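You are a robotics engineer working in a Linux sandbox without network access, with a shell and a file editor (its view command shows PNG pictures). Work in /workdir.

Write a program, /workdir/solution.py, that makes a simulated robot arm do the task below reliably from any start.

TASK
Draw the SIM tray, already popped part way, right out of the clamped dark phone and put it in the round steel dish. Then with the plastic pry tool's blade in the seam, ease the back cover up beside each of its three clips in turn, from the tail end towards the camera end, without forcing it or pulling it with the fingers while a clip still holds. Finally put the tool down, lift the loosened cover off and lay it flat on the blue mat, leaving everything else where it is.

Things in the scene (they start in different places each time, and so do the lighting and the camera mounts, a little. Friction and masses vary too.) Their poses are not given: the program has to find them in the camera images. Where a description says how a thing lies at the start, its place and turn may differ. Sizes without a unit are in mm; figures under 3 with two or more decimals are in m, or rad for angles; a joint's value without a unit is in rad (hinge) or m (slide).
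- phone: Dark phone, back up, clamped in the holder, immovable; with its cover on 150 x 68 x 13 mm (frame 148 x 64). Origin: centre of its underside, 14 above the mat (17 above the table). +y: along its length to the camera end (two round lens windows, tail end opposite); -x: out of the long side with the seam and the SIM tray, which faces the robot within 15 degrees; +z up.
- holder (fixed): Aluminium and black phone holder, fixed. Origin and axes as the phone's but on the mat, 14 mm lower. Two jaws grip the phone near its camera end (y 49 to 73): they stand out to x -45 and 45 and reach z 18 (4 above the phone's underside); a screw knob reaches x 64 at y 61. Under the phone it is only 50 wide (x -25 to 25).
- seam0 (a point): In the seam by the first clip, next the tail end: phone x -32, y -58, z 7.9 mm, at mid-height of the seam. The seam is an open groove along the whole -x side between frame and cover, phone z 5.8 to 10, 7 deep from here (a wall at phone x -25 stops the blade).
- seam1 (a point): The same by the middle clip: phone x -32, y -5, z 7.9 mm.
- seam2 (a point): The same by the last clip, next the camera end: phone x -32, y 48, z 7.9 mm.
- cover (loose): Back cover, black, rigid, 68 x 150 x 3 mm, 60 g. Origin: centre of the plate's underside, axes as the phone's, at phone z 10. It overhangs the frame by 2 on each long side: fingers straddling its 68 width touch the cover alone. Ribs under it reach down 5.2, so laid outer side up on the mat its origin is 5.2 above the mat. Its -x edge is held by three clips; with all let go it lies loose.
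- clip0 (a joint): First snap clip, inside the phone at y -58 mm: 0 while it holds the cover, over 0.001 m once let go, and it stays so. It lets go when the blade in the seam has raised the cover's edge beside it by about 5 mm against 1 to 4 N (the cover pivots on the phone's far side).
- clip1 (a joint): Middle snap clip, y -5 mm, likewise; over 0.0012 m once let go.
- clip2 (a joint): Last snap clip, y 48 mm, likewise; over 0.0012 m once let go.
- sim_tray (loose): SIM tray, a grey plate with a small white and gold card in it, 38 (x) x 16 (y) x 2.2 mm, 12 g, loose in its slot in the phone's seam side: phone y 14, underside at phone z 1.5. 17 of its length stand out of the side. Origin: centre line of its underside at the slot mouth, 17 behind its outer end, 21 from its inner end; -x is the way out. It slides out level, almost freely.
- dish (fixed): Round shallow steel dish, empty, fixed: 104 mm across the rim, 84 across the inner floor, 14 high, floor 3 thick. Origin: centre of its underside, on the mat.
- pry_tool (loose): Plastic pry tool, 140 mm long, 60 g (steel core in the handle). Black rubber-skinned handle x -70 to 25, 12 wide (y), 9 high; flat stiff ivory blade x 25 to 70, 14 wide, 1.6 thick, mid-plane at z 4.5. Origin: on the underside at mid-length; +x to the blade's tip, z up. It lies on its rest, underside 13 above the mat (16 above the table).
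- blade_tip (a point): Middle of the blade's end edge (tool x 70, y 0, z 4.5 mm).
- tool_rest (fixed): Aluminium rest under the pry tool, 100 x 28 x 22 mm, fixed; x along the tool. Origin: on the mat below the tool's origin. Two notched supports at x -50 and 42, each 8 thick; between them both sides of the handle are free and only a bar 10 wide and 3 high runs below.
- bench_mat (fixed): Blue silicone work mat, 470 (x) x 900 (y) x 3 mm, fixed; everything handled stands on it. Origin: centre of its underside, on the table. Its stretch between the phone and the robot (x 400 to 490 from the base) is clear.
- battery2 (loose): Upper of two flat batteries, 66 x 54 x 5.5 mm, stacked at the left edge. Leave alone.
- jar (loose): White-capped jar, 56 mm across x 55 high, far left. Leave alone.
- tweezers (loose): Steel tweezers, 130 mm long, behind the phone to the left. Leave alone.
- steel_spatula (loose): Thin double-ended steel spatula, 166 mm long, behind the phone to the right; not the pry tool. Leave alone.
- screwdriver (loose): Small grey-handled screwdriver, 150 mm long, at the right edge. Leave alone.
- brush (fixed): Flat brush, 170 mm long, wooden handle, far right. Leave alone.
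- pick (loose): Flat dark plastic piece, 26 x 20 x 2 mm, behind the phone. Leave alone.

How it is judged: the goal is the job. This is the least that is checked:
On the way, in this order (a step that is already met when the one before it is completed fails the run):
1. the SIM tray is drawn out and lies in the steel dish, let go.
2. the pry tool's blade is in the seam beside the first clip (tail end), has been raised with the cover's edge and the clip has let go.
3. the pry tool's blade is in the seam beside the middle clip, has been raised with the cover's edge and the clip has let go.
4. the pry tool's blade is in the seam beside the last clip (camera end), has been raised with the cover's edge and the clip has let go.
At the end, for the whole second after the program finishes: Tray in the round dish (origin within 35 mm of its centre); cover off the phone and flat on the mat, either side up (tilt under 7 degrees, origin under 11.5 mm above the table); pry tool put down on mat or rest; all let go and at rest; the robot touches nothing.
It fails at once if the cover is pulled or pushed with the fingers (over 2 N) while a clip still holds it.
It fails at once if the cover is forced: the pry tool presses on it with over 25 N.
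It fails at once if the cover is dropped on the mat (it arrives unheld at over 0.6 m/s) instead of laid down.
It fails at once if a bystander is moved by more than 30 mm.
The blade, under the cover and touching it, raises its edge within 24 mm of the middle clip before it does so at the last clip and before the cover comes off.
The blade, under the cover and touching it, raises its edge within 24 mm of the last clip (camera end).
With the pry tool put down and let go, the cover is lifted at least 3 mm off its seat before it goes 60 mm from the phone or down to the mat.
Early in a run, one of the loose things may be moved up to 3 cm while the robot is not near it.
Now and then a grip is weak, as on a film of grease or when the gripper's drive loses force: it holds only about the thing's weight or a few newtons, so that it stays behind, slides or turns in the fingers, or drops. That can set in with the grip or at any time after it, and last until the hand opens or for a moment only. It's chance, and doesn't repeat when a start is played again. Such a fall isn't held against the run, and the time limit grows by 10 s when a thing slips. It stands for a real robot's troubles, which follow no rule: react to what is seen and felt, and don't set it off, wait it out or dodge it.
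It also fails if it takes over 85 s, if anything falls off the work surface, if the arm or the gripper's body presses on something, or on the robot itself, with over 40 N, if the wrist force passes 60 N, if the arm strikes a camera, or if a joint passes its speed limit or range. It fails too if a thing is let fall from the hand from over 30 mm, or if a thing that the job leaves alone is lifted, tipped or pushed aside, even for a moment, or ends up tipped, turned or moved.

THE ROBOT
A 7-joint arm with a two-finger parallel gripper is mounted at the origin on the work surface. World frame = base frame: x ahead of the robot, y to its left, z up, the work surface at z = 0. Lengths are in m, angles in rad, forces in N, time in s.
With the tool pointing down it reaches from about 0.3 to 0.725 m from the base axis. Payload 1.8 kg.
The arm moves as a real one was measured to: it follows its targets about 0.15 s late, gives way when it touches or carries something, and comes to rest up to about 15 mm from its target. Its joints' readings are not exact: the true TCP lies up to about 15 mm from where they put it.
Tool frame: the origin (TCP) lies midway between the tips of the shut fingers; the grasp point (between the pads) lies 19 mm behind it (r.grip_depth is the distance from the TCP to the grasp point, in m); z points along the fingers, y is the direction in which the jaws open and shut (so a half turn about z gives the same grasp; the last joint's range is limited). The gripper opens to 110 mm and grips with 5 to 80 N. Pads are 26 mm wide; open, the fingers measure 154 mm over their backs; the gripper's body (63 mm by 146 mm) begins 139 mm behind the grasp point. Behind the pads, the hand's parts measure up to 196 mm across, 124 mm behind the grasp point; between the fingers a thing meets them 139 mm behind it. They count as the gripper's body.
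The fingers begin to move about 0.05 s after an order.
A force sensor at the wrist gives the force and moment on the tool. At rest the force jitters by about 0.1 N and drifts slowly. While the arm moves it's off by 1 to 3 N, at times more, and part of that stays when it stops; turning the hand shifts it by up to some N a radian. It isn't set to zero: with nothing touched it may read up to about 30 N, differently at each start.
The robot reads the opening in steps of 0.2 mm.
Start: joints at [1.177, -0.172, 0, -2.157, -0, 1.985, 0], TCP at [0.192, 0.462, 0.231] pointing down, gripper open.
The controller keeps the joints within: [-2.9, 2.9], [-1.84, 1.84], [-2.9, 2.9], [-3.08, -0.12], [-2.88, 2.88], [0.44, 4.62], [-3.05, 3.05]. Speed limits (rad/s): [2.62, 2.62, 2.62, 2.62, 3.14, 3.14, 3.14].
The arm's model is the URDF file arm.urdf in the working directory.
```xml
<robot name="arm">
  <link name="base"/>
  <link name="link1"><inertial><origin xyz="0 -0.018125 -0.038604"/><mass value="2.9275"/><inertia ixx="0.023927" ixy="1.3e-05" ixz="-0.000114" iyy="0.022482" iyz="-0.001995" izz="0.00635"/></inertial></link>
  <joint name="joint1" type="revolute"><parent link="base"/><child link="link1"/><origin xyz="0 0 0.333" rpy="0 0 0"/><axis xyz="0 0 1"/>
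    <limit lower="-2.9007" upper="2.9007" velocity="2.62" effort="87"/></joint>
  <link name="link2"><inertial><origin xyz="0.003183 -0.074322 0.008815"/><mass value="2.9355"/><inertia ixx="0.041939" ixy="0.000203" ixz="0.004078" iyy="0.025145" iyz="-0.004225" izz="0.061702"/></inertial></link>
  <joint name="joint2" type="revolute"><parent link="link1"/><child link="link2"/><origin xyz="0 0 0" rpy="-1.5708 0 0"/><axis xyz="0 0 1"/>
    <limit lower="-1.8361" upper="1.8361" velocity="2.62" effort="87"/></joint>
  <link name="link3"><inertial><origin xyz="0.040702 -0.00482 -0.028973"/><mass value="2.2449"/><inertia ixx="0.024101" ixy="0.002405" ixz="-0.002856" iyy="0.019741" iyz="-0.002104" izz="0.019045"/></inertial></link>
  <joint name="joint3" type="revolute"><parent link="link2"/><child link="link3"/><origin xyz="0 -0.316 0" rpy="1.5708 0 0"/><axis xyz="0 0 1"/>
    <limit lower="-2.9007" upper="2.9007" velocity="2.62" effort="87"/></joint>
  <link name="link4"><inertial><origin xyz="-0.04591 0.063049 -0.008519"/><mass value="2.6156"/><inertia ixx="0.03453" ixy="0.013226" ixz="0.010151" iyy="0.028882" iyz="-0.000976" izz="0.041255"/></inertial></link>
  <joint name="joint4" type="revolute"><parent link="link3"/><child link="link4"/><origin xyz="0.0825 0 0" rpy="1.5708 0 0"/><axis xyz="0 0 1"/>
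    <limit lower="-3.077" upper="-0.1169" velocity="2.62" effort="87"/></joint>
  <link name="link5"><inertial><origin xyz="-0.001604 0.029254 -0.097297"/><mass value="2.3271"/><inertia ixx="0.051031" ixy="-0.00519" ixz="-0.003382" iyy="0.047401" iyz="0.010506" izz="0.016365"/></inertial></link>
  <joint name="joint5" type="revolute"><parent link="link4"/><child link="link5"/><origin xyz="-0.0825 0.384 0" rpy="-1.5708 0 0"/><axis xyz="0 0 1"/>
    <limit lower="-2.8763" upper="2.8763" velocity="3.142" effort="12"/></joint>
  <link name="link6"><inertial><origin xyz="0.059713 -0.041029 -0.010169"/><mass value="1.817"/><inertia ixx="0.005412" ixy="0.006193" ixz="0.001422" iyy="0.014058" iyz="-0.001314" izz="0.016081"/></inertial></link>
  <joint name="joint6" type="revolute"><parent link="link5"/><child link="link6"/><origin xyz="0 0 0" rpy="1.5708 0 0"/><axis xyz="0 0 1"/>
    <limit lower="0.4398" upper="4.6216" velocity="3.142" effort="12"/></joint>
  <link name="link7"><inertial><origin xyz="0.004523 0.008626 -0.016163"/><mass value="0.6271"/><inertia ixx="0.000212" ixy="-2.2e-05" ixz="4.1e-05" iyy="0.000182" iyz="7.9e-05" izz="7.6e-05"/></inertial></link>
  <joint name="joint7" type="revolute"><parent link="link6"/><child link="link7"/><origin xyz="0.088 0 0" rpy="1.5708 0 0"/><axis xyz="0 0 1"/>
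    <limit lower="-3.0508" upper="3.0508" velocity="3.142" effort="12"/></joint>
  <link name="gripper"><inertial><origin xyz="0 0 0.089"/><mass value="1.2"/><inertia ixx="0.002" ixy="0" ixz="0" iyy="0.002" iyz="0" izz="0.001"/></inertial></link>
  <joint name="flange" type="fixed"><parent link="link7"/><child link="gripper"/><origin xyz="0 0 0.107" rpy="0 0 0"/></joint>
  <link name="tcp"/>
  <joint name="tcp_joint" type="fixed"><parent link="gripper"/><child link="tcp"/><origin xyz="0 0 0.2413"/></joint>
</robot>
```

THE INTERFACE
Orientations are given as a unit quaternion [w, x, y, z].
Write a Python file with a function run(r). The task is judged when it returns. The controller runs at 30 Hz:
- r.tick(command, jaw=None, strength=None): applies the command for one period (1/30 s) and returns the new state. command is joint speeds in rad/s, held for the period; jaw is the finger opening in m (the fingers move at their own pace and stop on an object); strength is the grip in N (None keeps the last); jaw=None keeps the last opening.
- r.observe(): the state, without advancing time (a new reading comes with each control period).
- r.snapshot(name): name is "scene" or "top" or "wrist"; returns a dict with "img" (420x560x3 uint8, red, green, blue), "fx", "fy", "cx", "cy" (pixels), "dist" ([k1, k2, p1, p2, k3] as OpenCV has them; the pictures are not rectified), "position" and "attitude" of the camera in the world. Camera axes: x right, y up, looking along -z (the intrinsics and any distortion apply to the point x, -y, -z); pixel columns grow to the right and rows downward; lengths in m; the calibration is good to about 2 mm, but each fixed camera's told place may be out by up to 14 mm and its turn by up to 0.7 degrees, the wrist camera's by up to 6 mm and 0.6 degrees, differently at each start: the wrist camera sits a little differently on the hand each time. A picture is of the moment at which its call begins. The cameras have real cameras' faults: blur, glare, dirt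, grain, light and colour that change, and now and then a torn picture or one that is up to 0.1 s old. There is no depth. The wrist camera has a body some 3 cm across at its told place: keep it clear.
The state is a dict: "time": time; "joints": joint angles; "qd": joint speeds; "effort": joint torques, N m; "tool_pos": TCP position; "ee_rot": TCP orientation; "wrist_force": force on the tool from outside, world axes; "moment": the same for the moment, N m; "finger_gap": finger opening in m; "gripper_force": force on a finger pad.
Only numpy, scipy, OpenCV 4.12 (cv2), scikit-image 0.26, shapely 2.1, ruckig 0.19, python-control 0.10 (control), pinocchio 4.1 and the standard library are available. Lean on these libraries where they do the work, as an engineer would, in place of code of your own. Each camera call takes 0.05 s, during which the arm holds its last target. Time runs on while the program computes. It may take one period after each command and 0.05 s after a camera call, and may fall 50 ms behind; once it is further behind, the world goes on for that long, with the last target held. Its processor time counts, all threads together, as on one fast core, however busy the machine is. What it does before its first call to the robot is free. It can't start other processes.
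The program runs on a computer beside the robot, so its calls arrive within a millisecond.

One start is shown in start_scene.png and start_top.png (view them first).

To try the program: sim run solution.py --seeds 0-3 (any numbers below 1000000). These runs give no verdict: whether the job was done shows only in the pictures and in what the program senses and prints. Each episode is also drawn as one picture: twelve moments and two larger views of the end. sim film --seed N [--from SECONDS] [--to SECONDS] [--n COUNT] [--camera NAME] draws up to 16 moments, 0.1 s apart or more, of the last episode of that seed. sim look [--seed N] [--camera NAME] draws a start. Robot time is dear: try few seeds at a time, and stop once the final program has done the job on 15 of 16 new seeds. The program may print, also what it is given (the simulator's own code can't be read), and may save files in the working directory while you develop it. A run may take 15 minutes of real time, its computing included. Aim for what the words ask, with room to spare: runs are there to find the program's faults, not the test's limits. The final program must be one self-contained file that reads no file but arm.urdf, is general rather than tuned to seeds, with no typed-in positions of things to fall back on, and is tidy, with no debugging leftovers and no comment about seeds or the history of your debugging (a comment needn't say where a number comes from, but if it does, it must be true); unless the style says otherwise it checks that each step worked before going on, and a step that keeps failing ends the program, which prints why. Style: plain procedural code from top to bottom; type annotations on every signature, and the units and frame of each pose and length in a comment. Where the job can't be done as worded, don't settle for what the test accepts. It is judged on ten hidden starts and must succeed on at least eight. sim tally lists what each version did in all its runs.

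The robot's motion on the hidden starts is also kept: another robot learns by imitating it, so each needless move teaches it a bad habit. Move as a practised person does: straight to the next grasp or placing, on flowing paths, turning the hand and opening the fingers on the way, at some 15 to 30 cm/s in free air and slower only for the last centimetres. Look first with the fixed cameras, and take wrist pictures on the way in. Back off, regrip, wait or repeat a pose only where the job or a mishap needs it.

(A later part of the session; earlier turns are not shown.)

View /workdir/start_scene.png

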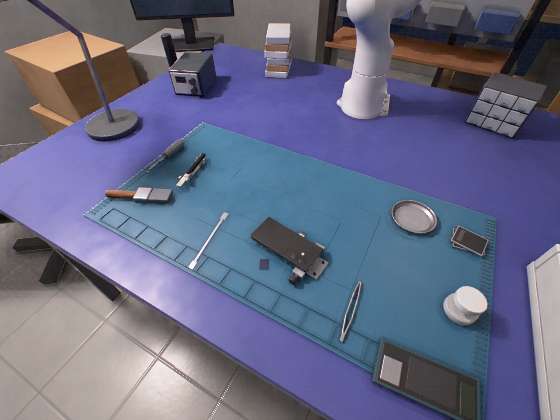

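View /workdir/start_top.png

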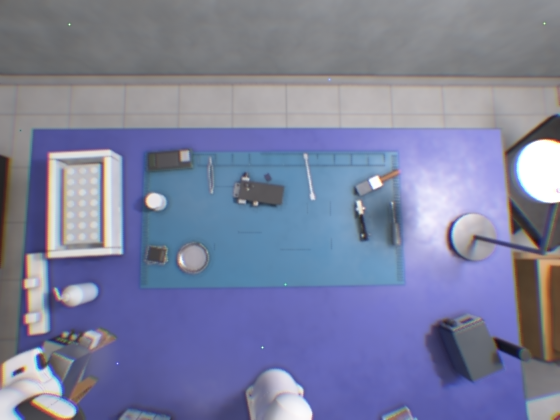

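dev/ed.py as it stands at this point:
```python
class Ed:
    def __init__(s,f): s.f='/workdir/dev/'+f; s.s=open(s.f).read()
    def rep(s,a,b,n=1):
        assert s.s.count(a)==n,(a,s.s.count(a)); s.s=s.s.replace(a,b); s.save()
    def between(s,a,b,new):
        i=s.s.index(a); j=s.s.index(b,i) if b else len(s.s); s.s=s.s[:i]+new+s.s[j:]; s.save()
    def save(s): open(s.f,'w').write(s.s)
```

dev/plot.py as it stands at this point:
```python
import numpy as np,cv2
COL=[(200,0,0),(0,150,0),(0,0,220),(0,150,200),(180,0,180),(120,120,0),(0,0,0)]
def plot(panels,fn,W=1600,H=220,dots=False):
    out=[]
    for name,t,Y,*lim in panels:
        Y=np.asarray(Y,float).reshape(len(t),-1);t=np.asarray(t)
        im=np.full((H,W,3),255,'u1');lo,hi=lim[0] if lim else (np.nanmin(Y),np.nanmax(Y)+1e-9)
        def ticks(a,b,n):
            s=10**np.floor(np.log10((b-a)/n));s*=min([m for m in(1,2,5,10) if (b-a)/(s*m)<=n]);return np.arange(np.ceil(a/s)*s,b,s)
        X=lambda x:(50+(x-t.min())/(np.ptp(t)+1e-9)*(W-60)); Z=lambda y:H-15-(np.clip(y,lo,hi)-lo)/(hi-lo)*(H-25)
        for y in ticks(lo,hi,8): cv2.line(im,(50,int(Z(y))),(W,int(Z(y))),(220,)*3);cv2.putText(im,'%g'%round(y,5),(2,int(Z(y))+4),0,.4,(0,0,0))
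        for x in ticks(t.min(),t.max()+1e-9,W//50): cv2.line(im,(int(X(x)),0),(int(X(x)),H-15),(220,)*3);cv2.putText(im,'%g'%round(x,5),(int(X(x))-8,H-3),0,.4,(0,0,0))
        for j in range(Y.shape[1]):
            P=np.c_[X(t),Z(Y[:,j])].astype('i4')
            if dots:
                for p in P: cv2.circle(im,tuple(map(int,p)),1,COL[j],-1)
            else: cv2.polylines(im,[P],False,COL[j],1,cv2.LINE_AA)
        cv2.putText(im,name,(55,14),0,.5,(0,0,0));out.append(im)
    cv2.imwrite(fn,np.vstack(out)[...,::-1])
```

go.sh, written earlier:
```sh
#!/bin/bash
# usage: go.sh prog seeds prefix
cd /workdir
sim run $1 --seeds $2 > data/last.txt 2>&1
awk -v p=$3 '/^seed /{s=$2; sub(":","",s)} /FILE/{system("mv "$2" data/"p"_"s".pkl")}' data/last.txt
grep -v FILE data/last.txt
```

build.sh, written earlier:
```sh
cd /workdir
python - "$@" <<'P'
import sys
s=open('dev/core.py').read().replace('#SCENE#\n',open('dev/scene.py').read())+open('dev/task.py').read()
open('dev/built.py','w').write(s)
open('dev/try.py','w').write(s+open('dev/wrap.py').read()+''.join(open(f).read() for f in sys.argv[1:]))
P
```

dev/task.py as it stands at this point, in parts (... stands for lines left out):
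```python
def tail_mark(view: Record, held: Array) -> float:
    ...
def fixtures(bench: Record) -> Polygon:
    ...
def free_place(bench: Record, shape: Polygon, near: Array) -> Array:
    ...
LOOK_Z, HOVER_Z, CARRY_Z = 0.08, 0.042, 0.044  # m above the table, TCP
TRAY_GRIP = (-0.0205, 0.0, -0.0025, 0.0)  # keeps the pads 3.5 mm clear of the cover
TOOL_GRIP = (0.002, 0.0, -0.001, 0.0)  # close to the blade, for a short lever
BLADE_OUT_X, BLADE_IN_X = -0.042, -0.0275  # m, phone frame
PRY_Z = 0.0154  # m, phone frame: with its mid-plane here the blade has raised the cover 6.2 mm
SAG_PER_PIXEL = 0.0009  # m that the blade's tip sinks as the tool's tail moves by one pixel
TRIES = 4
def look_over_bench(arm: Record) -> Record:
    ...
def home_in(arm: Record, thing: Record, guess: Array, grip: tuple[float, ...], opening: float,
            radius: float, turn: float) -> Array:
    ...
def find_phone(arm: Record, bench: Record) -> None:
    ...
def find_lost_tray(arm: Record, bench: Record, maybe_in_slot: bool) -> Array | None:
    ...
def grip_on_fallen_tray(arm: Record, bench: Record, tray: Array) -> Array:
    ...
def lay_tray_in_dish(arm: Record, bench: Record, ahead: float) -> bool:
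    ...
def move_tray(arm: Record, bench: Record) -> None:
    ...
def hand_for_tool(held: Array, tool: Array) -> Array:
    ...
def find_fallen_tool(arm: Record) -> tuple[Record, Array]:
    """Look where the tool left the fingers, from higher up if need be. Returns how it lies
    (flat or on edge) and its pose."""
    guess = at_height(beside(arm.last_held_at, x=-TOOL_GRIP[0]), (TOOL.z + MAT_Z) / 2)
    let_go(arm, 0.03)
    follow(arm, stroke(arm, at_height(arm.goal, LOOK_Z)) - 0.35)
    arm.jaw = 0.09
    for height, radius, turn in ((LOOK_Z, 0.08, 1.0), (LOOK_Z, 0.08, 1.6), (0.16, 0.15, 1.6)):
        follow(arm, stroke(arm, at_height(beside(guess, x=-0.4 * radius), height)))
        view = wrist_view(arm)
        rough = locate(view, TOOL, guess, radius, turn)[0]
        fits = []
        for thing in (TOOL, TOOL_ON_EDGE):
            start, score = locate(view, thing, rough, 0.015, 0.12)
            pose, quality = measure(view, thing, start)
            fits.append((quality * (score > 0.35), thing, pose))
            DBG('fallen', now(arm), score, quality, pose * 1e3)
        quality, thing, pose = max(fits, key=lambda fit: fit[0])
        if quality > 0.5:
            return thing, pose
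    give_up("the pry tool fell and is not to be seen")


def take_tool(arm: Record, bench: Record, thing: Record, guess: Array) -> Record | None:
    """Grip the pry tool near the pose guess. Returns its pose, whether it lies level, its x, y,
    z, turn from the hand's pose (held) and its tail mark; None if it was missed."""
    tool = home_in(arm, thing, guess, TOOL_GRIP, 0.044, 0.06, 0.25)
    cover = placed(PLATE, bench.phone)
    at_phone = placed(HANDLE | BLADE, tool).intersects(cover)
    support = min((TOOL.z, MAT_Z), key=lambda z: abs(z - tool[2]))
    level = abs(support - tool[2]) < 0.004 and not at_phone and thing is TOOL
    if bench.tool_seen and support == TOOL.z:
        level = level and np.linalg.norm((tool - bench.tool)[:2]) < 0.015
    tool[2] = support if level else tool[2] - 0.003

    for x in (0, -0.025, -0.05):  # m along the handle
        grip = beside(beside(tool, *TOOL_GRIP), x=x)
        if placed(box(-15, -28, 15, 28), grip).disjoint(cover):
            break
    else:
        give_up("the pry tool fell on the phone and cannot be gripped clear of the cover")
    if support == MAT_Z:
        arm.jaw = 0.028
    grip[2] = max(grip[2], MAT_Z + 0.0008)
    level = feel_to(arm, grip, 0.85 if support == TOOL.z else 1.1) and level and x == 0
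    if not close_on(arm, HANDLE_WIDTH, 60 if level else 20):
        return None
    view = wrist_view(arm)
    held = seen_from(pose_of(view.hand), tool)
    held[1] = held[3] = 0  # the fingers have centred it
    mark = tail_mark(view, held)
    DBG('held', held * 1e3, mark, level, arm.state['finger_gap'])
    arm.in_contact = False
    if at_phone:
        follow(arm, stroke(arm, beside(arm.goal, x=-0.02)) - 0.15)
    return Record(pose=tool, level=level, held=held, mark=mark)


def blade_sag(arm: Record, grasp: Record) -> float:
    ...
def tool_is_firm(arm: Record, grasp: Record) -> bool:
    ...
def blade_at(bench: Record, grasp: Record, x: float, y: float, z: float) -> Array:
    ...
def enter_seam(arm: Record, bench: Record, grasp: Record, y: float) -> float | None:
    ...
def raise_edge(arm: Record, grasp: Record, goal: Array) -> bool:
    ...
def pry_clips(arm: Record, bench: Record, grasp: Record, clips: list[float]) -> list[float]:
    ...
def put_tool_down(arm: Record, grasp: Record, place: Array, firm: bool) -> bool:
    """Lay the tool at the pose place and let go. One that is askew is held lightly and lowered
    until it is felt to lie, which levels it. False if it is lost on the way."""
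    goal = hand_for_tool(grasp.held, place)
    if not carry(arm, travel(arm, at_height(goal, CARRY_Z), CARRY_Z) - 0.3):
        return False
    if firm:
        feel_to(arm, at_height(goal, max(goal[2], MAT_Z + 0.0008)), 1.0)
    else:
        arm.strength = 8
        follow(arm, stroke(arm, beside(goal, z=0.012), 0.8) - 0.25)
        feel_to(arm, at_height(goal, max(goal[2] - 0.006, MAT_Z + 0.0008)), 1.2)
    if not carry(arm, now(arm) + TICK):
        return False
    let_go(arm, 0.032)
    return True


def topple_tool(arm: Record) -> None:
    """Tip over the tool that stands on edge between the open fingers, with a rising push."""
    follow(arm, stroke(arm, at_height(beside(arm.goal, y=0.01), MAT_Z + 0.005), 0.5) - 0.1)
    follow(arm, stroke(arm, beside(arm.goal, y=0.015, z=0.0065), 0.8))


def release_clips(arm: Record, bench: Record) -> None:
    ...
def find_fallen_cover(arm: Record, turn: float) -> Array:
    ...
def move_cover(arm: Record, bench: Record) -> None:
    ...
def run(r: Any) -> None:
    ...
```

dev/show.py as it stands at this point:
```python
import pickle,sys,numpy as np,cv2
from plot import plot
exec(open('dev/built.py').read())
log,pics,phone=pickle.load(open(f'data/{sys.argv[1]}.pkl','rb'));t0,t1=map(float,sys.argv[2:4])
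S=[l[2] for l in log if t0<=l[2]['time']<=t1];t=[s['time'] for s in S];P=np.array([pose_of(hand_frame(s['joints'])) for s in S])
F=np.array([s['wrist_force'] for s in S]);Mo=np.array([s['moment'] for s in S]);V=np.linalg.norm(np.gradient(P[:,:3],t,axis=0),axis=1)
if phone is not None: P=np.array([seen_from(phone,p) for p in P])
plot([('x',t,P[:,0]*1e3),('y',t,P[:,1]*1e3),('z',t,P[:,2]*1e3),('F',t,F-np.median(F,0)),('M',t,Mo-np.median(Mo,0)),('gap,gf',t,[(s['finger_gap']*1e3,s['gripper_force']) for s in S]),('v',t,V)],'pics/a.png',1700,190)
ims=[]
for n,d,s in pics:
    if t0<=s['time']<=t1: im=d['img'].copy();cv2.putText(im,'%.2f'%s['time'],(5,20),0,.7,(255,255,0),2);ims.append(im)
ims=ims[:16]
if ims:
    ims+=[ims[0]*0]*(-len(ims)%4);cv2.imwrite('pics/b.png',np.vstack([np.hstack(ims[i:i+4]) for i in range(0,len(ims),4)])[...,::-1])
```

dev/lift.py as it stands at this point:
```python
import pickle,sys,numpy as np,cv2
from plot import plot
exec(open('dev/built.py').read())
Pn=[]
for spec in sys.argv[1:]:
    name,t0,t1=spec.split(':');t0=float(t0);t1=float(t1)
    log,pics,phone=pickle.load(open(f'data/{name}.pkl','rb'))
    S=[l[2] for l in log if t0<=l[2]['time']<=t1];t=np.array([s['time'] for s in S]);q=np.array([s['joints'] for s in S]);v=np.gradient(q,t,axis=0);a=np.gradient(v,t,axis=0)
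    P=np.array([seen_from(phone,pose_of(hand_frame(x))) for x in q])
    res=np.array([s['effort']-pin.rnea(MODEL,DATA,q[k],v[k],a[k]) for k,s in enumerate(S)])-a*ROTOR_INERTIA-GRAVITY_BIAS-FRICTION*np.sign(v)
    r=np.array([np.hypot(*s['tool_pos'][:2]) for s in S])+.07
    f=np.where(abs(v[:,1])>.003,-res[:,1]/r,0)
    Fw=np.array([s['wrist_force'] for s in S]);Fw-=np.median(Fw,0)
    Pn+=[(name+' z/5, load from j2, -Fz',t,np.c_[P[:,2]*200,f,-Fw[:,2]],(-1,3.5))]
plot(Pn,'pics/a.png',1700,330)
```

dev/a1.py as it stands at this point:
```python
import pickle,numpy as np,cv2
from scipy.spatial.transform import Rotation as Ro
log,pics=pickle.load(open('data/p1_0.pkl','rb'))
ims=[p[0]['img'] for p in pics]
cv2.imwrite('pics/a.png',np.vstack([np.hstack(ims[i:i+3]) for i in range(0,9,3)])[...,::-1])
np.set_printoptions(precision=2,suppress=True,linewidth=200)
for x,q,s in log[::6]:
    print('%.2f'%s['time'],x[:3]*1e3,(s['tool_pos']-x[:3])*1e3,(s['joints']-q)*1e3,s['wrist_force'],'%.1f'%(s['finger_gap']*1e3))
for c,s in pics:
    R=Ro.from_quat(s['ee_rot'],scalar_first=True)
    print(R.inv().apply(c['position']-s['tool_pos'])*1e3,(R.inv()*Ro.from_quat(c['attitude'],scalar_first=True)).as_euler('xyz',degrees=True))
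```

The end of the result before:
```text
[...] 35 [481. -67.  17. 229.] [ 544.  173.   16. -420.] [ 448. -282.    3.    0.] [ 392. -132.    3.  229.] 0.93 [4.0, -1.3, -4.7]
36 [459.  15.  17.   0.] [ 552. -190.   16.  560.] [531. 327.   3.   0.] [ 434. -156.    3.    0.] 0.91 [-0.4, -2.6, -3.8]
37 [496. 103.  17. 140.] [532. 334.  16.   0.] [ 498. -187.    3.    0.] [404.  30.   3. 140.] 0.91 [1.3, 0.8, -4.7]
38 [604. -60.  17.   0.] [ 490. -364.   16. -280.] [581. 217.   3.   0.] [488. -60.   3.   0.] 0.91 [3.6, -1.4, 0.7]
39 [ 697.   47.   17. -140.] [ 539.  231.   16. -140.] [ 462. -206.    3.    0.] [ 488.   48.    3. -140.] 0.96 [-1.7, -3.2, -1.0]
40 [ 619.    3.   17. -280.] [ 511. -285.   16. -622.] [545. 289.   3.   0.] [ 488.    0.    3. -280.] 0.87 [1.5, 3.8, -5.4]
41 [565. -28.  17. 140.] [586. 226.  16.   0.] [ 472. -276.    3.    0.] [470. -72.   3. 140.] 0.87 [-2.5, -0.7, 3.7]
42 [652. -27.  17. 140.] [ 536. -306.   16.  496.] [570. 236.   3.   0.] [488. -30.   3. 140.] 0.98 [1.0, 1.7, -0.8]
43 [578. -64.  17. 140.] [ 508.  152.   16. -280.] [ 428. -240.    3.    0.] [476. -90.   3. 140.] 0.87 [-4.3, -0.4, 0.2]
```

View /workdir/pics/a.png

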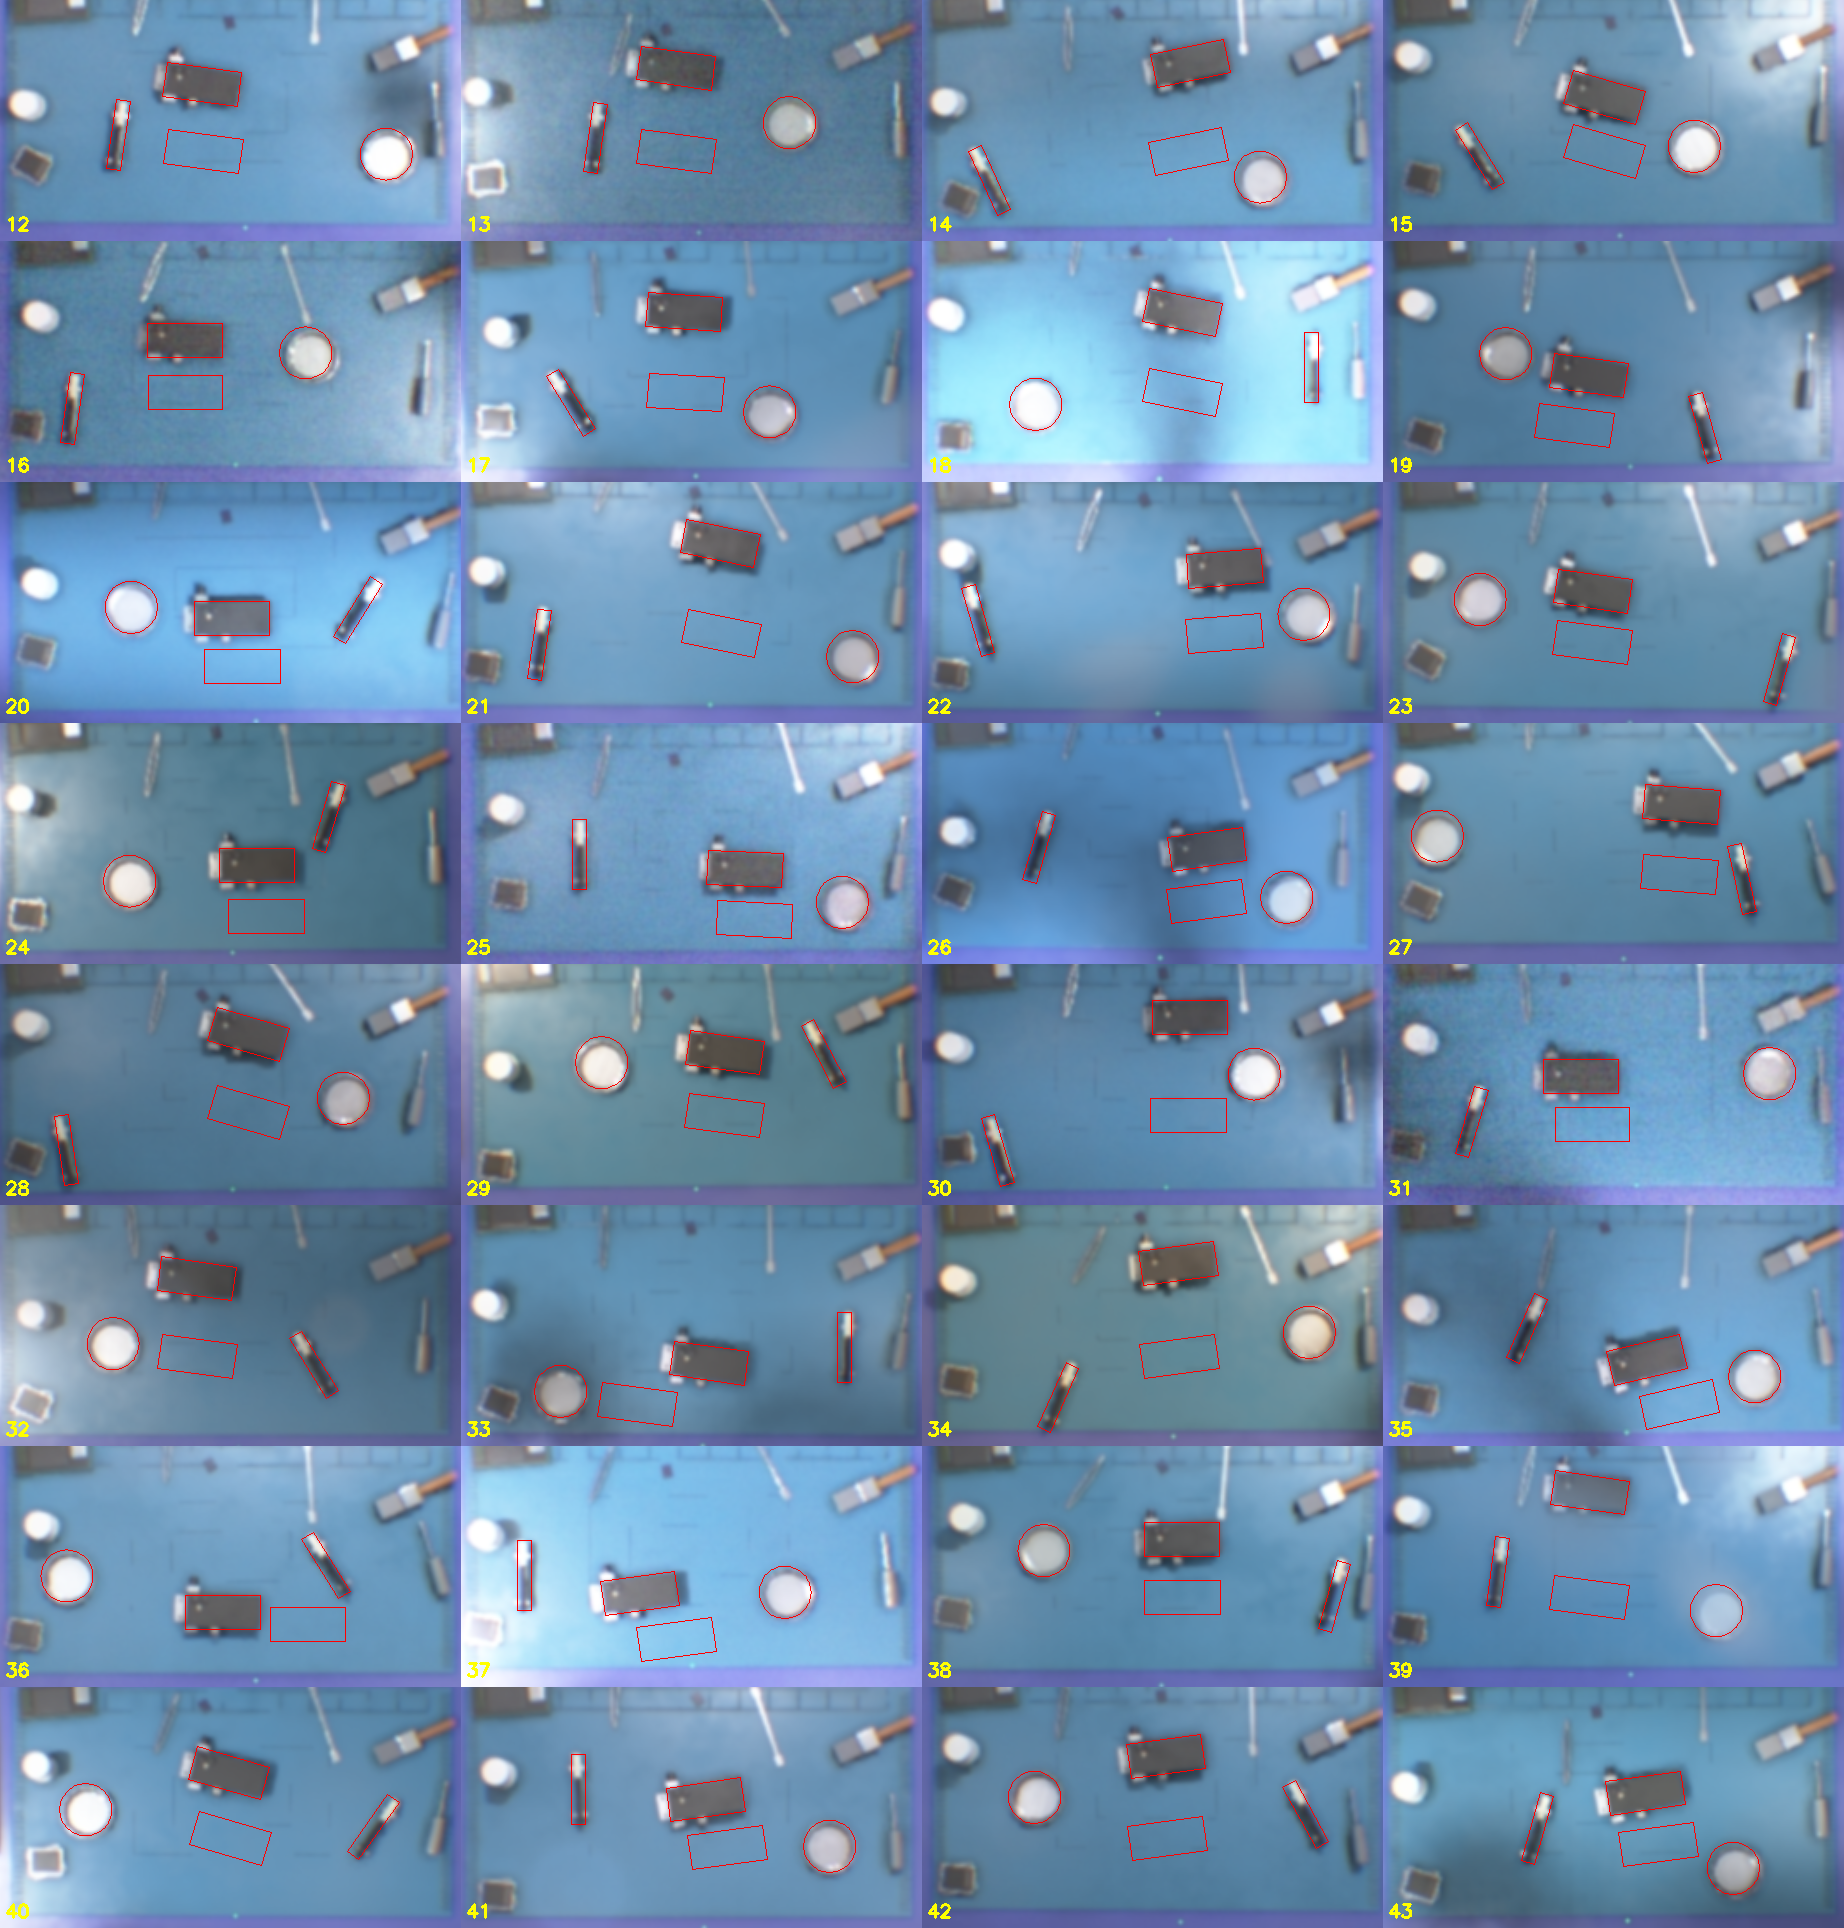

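```bash
cd /workdir/dev; python - <<'E'
from ed import Ed
t=Ed('task.py')
t.rep('''    if support == MAT_Z:
        arm.jaw = 0.028
''','''    arm.jaw = 0.028
''')
t.rep("    let_go(arm, 0.032)\n","    let_go(arm, 0.028)\n")
t.rep("y=0.01), MAT_Z + 0.005)","y=0.008), MAT_Z + 0.005)")
t.rep("let_go(arm, 0.03)","let_go(arm, 0.028)")
E
cd ..; bash dev/build.sh; dev/go.sh dev/try.py 33-38 r | grep -v "drawn, pic\|printed:" | cut -c1-150
```

```text
seed 33: ran (34.99 s, 0.17 s of it while the program computed)
  peaks (forces smoothed over 0.04 s; joint_speed as a share of its limit): {'wrist_N': 1.84, 'joint_speed': 0.33}
    phone 2.7417 off [8. 4. 0. 0.] found [ 483.4  -32.    16.2 -126.1] 0.87
    phone 3.225 off [ 8.6  3.5 -0.8 13.9] found [ 483.2  -31.6   17.2 -123.7] 0.89
    dish [ 426.6  265.8    3.  -123.7] [ 418.6  265.8    3.  -123.7] 0.5314
    pry tool 11.1917 off [ 2. -2.  0.  0.] found [ 517.2 -303.9   15.    -3.2] 0.74
    pry tool 11.675 off [ 3.  -1.6 -1.  -3.2] found [ 517.1 -304.1   15.3  -11.5] 1.0
    held [-1.6  0.   1.   0. ] 0.4383 True 0.0088
    sag 13.5417 -0.1243
    sag 15.525 -0.0435
    sag 17.3083 0.2245
    sag 19.725 0.1854
    sag 22.1417 0.1833
    place [ 404.  -198.    -1.8 -123.7]
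    cover 28.1583 off [0. 0. 0. 0.] found [ 482.8  -32.6   15.5 -119. ] 0.78
    cover 28.6083 off [-0.3 -1.  -1.5  4.7] found [ 483.2  -32.2   17.1 -123.2] 0.78
    cover gap 0.0654 [ 0.1  0.1 -0.1  1.6]
    laid [ 403.6 -198.4   -1.2 -125.5] 0.8333
    Done.
seed 34: ran (35.88 s, 0.17 s of it while the program computed)
  peaks (forces smoothed over 0.04 s; joint_speed as a share of its limit): {'wrist_N': 1.86, 'joint_speed': 0.42}
    phone 3.175 off [ 4. 14.  0.  0.] found [677.6 -36.9  17.5  93.6] 0.85
    phone 3.6917 off [ 3.8 15.1  0.5 17.5] found [677.3 -37.2  17.6  91.2] 0.81
    dish [ 539.8 -299.     3.    91.2] [ 539.8 -305.     3.    91.2] 0.6906
    pry tool 11.4583 off [ 0.  -6.   0.  58.8] found [ 411.9  197.2   16.8 -348.1] 0.82
    pry tool 11.975 off [ 0.4 -5.9  0.8 71.9] found [ 411.7  197.4   16.7 -353.9] 1.0
    held [-2.1  0.   1.1  0. ] -0.5964 True 0.0088
    sag 13.8417 -0.1862
    sag 16.0917 -0.1148
    sag 17.875 0.2189
    sag 20.2917 0.1468
    sag 22.7083 0.1799
    place [488.  -36.   -1.8  91.2]
    cover 28.525 off [ 4. -4.  0.  0.] found [681.5 -41.5  18.2  72. ] 0.7
    cover 29.0083 off [  4.1  -4.3   1.2 -19.2] found [677.2 -36.4  16.6  94.5] 0.78
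    cover 29.4917 off [-0.1  0.8 -0.4  3.3] found [677.3 -36.3  16.5  94.9] 0.83
    cover gap 0.0654 [-0.2 -0.2 -0.4 -0.7]
    laid [488.4 -36.   -2.2  91.3] 0.8519
    Done.
seed 35: ran (34.15 s, 0.17 s of it while the program computed)
  peaks (forces smoothed over 0.04 s; joint_speed as a share of its limit): {'wrist_N': 1.81, 'joint_speed': 0.36}
    phone 2.8667 off [ 4. 12.  0.  0.] found [485.1 -54.4  15.1 242.6] 0.72
    phone 3.3833 off [ 4.  12.9 -1.9 13.8] found [484.7 -54.3  16.4 243.6] 0.74
    dish [ 451.6 -269.2    3.   243.6] [ 451.6 -273.2    3.   243.6] 0.6016
    pry tool 10.75 off [-4. -2.  0.  0.] found [ 544.4  183.9   15.  -402.4] 0.85
    pry tool 11.2333 off [-3.2 -2.  -1.  17.6] found [ 544.4  183.8   15.5 -409.6] 1.0
    held [-1.4  0.   1.1  0. ] 0.3674 True 0.0088
    sag 13.1 -0.0306
    sag 15.3833 -0.0237
    sag 17.1667 0.0895
    sag 19.5833 0.072
    sag 22.0 0.0578
    place [ 398.  -126.    -1.8  243.6]
    cover 27.5833 off [0. 0. 0. 0.] found [485.1 -53.9  16.6 240.7] 0.7
    cover 28.0333 off [ 0.4  0.4 -0.4 -2.9] found [485.  -52.2  14.  250.5] 0.76
    cover gap 0.0654 [-0.5 -0.3 -0.2 -1.1]
    laid [ 397.5 -126.5   -4.7  239.4] 0.8333
    Done.
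seed 36: ran (34.94 s, 0.17 s of it while the program computed)
  peaks (forces smoothed over 0.04 s; joint_speed as a share of its limit): {'wrist_N': 1.86, 'joint_speed': 0.35}
    phone 2.575 off [ 10.   4.   0. -50.] found [469.1  19.7  16.  -39. ] 0.83
    phone 3.0917 off [ 10.3   4.2  -1.  -39. ] found [468.8  19.9  17.2 -36.5] 0.91
    dish [541.  331.6   3.  -36.5] [533.  327.6   3.  -36.5] 0.6412
    pry tool 10.9917 off [-2.  -8.   0.  58.8] found [ 560.9 -191.9   15.7  607.8] 0.82
    pry tool 11.5083 off [-1.1 -5.7 -0.3 47.8] found [ 560.9 -192.5   16.1  609.8] 1.0
    held [-1.8  0.   0.9  0. ] -0.4885 True 0.0088
    sag 13.375 -0.1183
    sag 15.325 0.0397
    sag 17.1083 0.1919
    sag 19.525 0.0756
    sag 21.9417 0.0945
    place [ 440.  -150.    -1.8  -36.5]
    cover 27.6583 off [-4.  4.  0.  0.] found [464.1  23.4  12.5  -6.2] 0.67
    cover 28.1417 off [-4.8  3.5 -4.5 30.2] found [467.2  20.3  12.9 -39.4] 0.69
    cover 28.625 off [-1.7  0.3 -4.1 -2.9] found [467.7  19.8  16.7 -41.7] 0.8
    cover gap 0.0654 [ 0.1  0.1 -0.2  1. ]
    laid [ 440.3 -151.6   -4.6  -38.3] 0.9074
    Done.
seed 37: ran (34.21 s, 0.16 s of it while the program computed)
  peaks (forces smoothed over 0.04 s; joint_speed as a share of its limit): {'wrist_N': 1.83, 'joint_speed': 0.36}
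    phone 2.3917 off [ -6.   0.   0. -50.] found [489.4 102.5  14.1 108.6] 0.87
    phone 2.9083 off [ -6.6  -0.8  -2.9 -31.4] found [489.2 102.9  14.3 109.2] 0.81
    dish [ 489.7 -187.5    3.   109.2] [ 489.7 -191.5    3.   109.2] 0.6798
    pry tool 10.8083 off [-6.  2.  0.  0.] found [521.7 334.4  15.4  -5.9] 0.74
    pry tool 11.2917 off [-4.   0.5 -0.6 -5.9] found [521.4 335.   15.1  -2.9] 0.97
    held [-1.7  0.   1.1  0. ] 0.3985 True 0.0088
    sag 13.1583 -0.1413
    sag 15.375 0.0243
    sag 17.1583 0.3811
    sag 19.575 0.3754
    sag 21.9917 0.3812
    place [398.   24.   -1.8 109.2]
    cover 27.6083 off [ 2. -2.  0.  0.] found [489.9 103.9  18.2 113.6] 0.74
    cover 28.0583 off [0.7 1.  1.2 4.4] found [489.8 104.2  17.  114.3] 0.76
    cover gap 0.0654 [ 0.1 -0.3  0.1 -1.3]
    laid [397.9  23.6  -1.8 110.7] 1.0
    Done.
seed 38: ran (35.06 s, 0.17 s of it while the program computed)
  peaks (forces smoothed over 0.04 s; joint_speed as a share of its limit): {'wrist_N': 1.83, 'joint_speed': 0.5}
    phone 3.0417 off [ 2.  6.  0. 50.] found [605.2 -54.9  18.1  81.6] 0.87
    phone 3.5583 off [ 2.   5.4  1.1 81.6] found [604.8 -55.9  16.2  74.2] 0.8
    dish [582.9 221.4   3.   74.2] [580.9 221.4   3.   74.2] 0.6894
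    pry tool 11.5583 off [6. 6. 0. 0.] found [ 499.3 -354.8   16.6 -250.2] 0.68
    pry tool 12.075 off [ 7.5  4.9  0.6 29.8] found [ 499.2 -355.3   16.9 -254.5] 0.97
    held [-1.7  0.   1.   0. ] -0.9469 True 0.0088
    sag 13.9417 -0.0961
    sag 15.7917 -0.1693
    sag 17.575 0.0295
    sag 19.9917 -0.0426
    sag 22.4083 -0.0927
    place [488.  -54.   -1.8  74.2]
    cover 28.4583 off [0. 2. 0. 0.] found [605.2 -54.5  15.   79.4] 0.87
    cover 28.9083 off [ 0.5  1.4 -2.   5.1] found [605.  -55.3  16.8  78.8] 0.81
    cover gap 0.0654 [-0.1  0.3 -0.  -1.3]
    laid [488.5 -54.5  -1.6  77.8] 0.7963
    Done.
6 run
```

```bash
cd /workdir; cat > dev/lift2.py <<'E'
import pickle,sys,numpy as np,cv2
from plot import plot
exec(open('dev/built.py').read())
np.set_printoptions(precision=2,suppress=True,linewidth=200)
for name in sys.argv[1:]:
    log,pics,phone=pickle.load(open(f'data/{name}.pkl','rb'))
    S=[l[2] for l in log];t=np.array([s['time'] for s in S]);q=np.array([s['joints'] for s in S]);v=np.gradient(q,t,axis=0);a=np.gradient(v,t,axis=0)
    P=np.array([seen_from(phone,pose_of(hand_frame(x))) for x in q]);vz=np.gradient(P[:,2],t)
    res=np.array([s['effort']-pin.rnea(MODEL,DATA,q[k],v[k],a[k]) for k,s in enumerate(S)])-a*ROTOR_INERTIA-GRAVITY_BIAS-FRICTION*np.sign(v)
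    f=-res[:,1]/(np.array([np.hypot(*s['tool_pos'][:2]) for s in S])+.07);gap=np.array([s['finger_gap'] for s in S]);Fz=-np.array([s['wrist_force'][2] for s in S])
    print(name)
    for y in CLIPS_Y:
        near=(abs(P[:,1]-y)<.002)&(abs(P[:,0]+.0955)<.003)&(gap<.0115)&(P[:,2]<.015);m=near&(vz>.001)&(v[:,1]<-.002)
        z=(P[m,2]+.0055-.0092)*1e3;o=np.argsort(z)
        print('  clip',y,'top %.1f'%((P[near,2].max()+.0055-.0092)*1e3),'tip x %.1f'%(P[near,0].mean()*1e3+68),np.interp(np.arange(-1,6.1,.5),z[o],f[m][o])-f[m][o][0])
    m=(np.hypot(P[:,0],P[:,1])<.004)&(abs(gap-.065)<.002)&(vz>.003)&(P[:,2]<.022);k=np.argmax(m);print('  cover lift',(P[m,2]*1e3-6.5)[:8],(Fz[m]-Fz[k-12:k-5].mean())[:8])
    m=abs(v[:,4])>.004;print('  j5 friction',np.median(abs((res+FRICTION*np.sign(v))[m,4])).round(2),m.sum())
C=np.array([l[0] for l in log]);H=np.array([hand_frame(x)[:3,3] for x in q])
plot([('cmd',t,C,(-1.2,1.2)),('qd',t,v),('z',t,H[:,2],(0,.1)),('speed',t,np.linalg.norm(np.gradient(H,t,axis=0),axis=1))],'pics/a.png',1900,300)
E
python dev/lift2.py r_33 r_34 r_35 r_36 r_37 r_38
```

View /workdir/pics/a.png

```text
r_33
  clip -0.058 top 6.6 tip x -28.0 [-0.15 -0.02  0.24  0.55  0.65  0.68  0.6   0.51  0.47  0.45  0.48  0.41  0.32  0.27  0.2 ]
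  clip -0.005 top 6.4 tip x -27.9 [-0.2  -0.16  0.08  0.02  0.05  0.12  0.19  0.32  0.26  0.11  0.05  0.03  0.01  0.01  0.  ]
  clip 0.048 top 6.2 tip x -28.1 [-0.17 -0.13  0.01  0.09  0.06  0.05  0.11  0.21  0.29  0.24  0.11  0.08  0.13  0.1   0.09]
  cover lift [0.04 0.22 0.6  1.23 2.17 3.33 4.8  6.61] [0.97 1.02 0.91 1.3  1.69 1.59 1.54 1.38]
  j5 friction 0.98 21
r_34
  clip -0.058 top 5.9 tip x -27.7 [0.04 0.15 0.35 0.66 1.07 1.07 1.05 0.88 0.81 0.73 0.7  0.63 0.55 0.52 0.49]
  clip -0.005 top 6.4 tip x -27.3 [-0.11 -0.04  0.04  0.2   0.25  0.31  0.47  0.52  0.49  0.4   0.35  0.26  0.22  0.21  0.28]
  clip 0.048 top 6.2 tip x -27.5 [0.05 0.09 0.21 0.39 0.41 0.42 0.4  0.45 0.57 0.6  0.48 0.39 0.37 0.37 0.44]
  cover lift [-0.25  0.03  0.56  1.41  2.46  3.79  5.53  7.57] [0.41 0.55 0.95 1.83 1.5  1.09 0.81 0.55]
  j5 friction 0.98 22
r_35
  clip -0.058 top 6.4 tip x -28.2 [-0.01  0.15  0.43  0.75  0.88  0.89  0.83  0.76  0.7   0.69  0.63  0.6   0.53  0.47  0.48]
  clip -0.005 top 6.3 tip x -27.9 [0.11 0.15 0.41 0.39 0.42 0.56 0.66 0.67 0.61 0.51 0.42 0.39 0.38 0.35 0.36]
  clip 0.048 top 6.2 tip x -28.0 [0.02 0.09 0.29 0.32 0.3  0.29 0.35 0.47 0.53 0.47 0.36 0.31 0.32 0.3  0.34]
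  cover lift [-0.12  0.06  0.43  1.05  1.95  3.05  4.5   6.29] [0.72 0.78 0.86 1.21 2.09 1.73 0.97 0.85]
  j5 friction 0.94 18
r_36
  clip -0.058 top 6.6 tip x -27.8 [-0.08 -0.03  0.25  0.56  0.57  0.67  0.61  0.55  0.51  0.52  0.49  0.44  0.4   0.33  0.25]
  clip -0.005 top 6.5 tip x -27.7 [-0.24 -0.22 -0.06  0.03 -0.01  0.07  0.17  0.16  0.2   0.12  0.05 -0.    0.01  0.    0.03]
  clip 0.048 top 6.3 tip x -27.9 [-0.16 -0.1   0.02  0.12  0.1   0.07  0.1   0.21  0.35  0.3   0.2   0.08  0.12  0.14  0.09]
  cover lift [-0.12  0.09  0.53  1.22  2.16  3.33  4.83  6.68] [0.89 0.8  1.05 0.97 1.44 1.61 1.53 1.11]
  j5 friction 0.96 21
r_37
  clip -0.058 top 6.4 tip x -27.8 [0.01 0.19 0.55 0.77 0.82 0.82 0.7  0.61 0.59 0.58 0.59 0.49 0.42 0.38 0.34]
  clip -0.005 top 6.2 tip x -27.8 [-0.13  0.03  0.16  0.14  0.18  0.27  0.36  0.38  0.29  0.17  0.11  0.09  0.11  0.06  0.1 ]
  clip 0.048 top 6.1 tip x -28.0 [-0.1  -0.    0.17  0.11  0.15  0.19  0.24  0.32  0.43  0.25  0.19  0.17  0.16  0.14  0.1 ]
  cover lift [0.22 0.51 1.06 1.93 3.11 4.55 6.34 8.37] [0.75 1.21 0.82 1.25 1.52 1.43 1.36 1.24]
  j5 friction 0.76 14
r_38
  clip -0.058 top 6.3 tip x -27.8 [0.04 0.26 0.58 0.89 1.02 1.01 0.92 0.79 0.69 0.66 0.63 0.59 0.49 0.46 0.39]
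  clip -0.005 top 6.4 tip x -27.8 [-0.08 -0.01  0.19  0.23  0.26  0.35  0.52  0.54  0.41  0.31  0.26  0.22  0.21  0.16  0.17]
  clip 0.048 top 6.3 tip x -27.8 [-0.06  0.06  0.16  0.24  0.24  0.25  0.27  0.35  0.43  0.31  0.23  0.23  0.21  0.19  0.16]
  cover lift [0.07 0.28 0.73 1.52 2.65 4.03 5.8  7.85] [0.91 1.05 1.33 1.28 1.03 1.34 1.35 1.94]
  j5 friction 0.98 20
```

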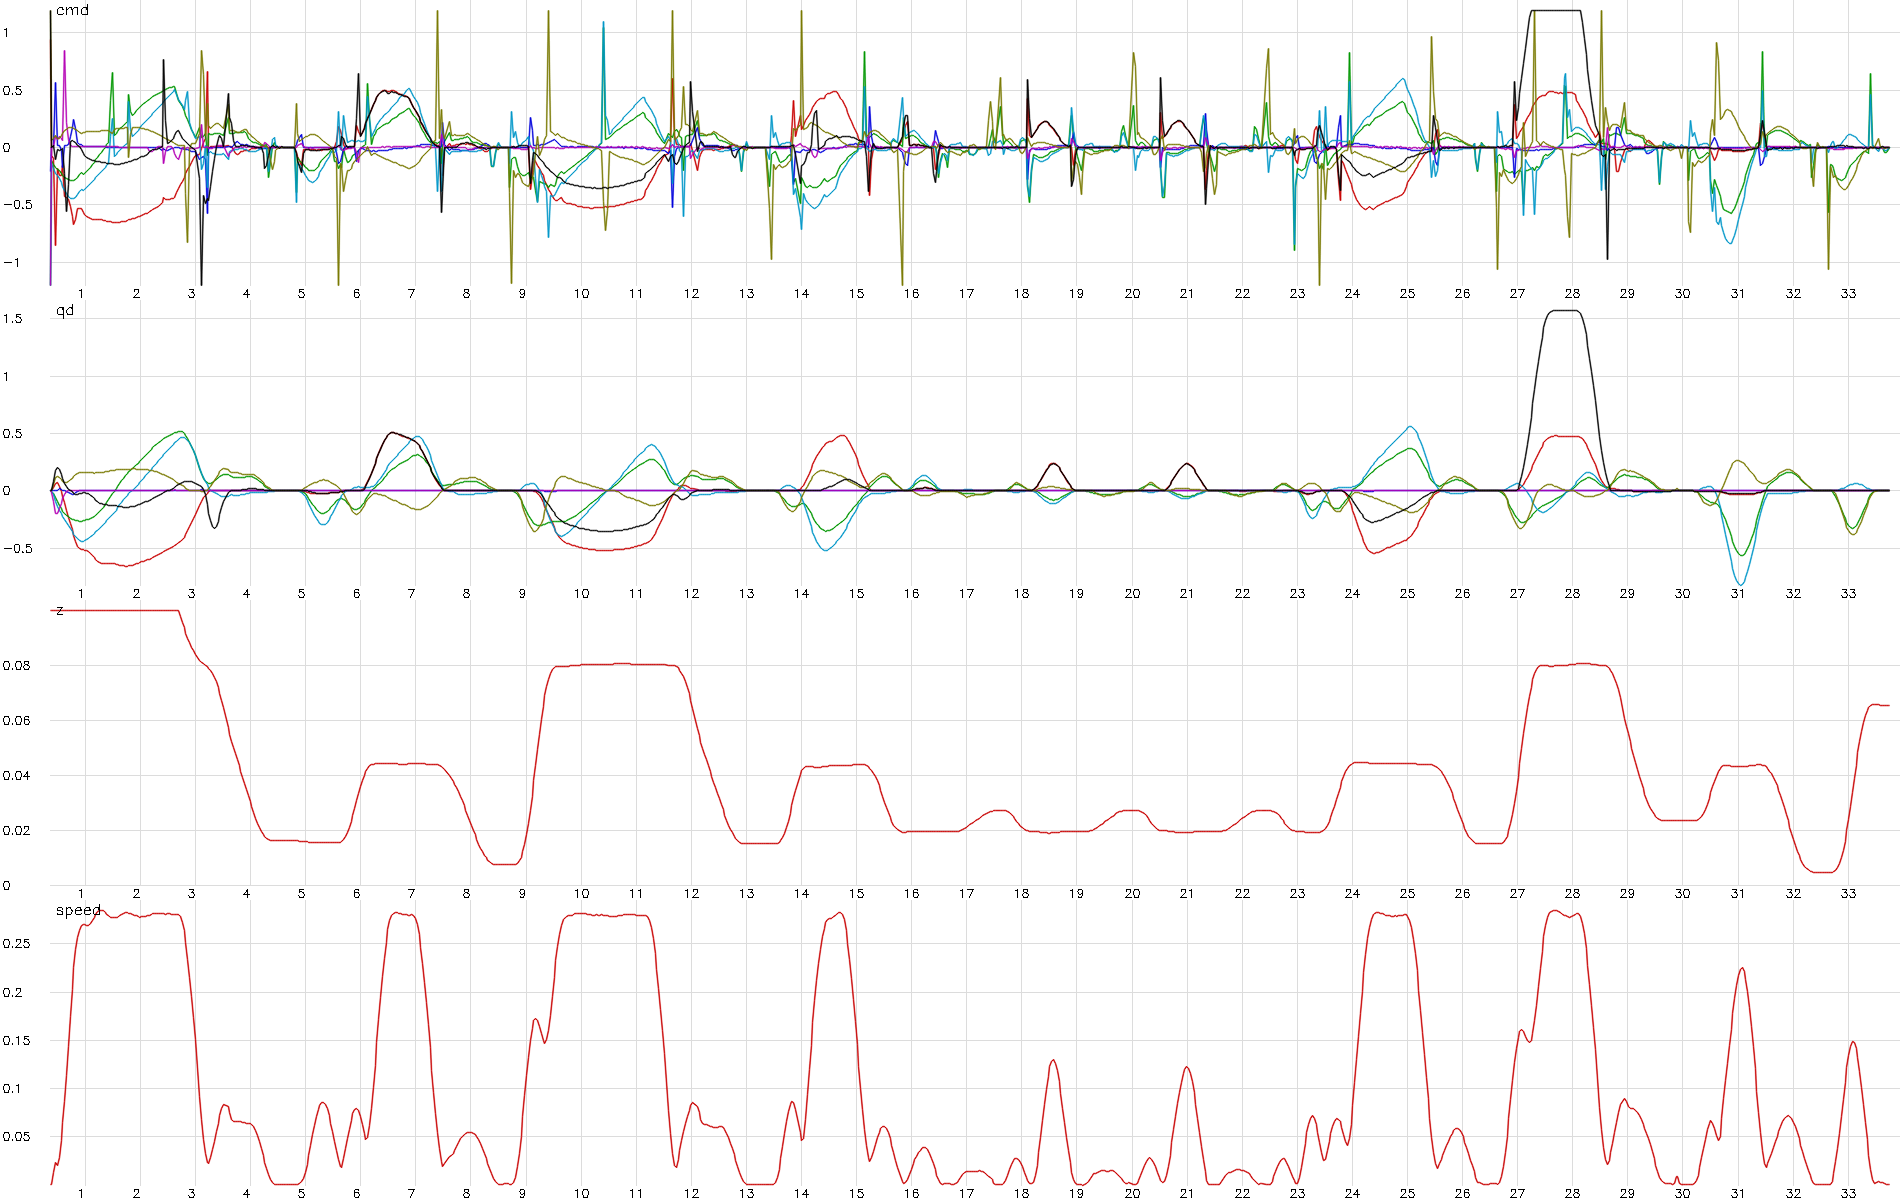

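```bash
cd /workdir; cat > dev/rep.py <<'E'

def _run(r):
    arm = take_over(r); bench = look_over_bench(arm); calibrate_wrist_camera(arm); find_phone(arm, bench); r.phone = bench.phone
    grasp = take_tool(arm, bench, TOOL, bench.tool)
    outside = blade_at(bench, grasp, BLADE_OUT_X, CLIPS_Y[0], SEAM_Z)
    follow(arm, travel(arm, outside, CARRY_Z))
    for y, T, top in [(0,.9,0),(1,.9,0),(2,.9,0),(2,.9,0),(2,.9,0),(2,3,0),(2,.9,0),(2,.9,.004),(1,.9,0),(0,.9,0)]:
        g = blade_at(bench, grasp, BLADE_IN_X, CLIPS_Y[y], SEAM_Z)
        follow(arm, stroke(arm, g, .85)); follow(arm, stroke(arm, beside(g, z=PRY_Z - SEAM_Z + top), T*(1+top/.0075)) + .1); follow(arm, stroke(arm, g, .5))
E
bash dev/build.sh dev/rep.py; dev/go.sh dev/try.py 38 d | tail -2; python dev/lift.py d_38:10.5:24 d_38:24:38
```

View /workdir/pics/a.png

```text
seed 38 drawn, picture: /workdir/pics/film_70_38.png
1 run
```

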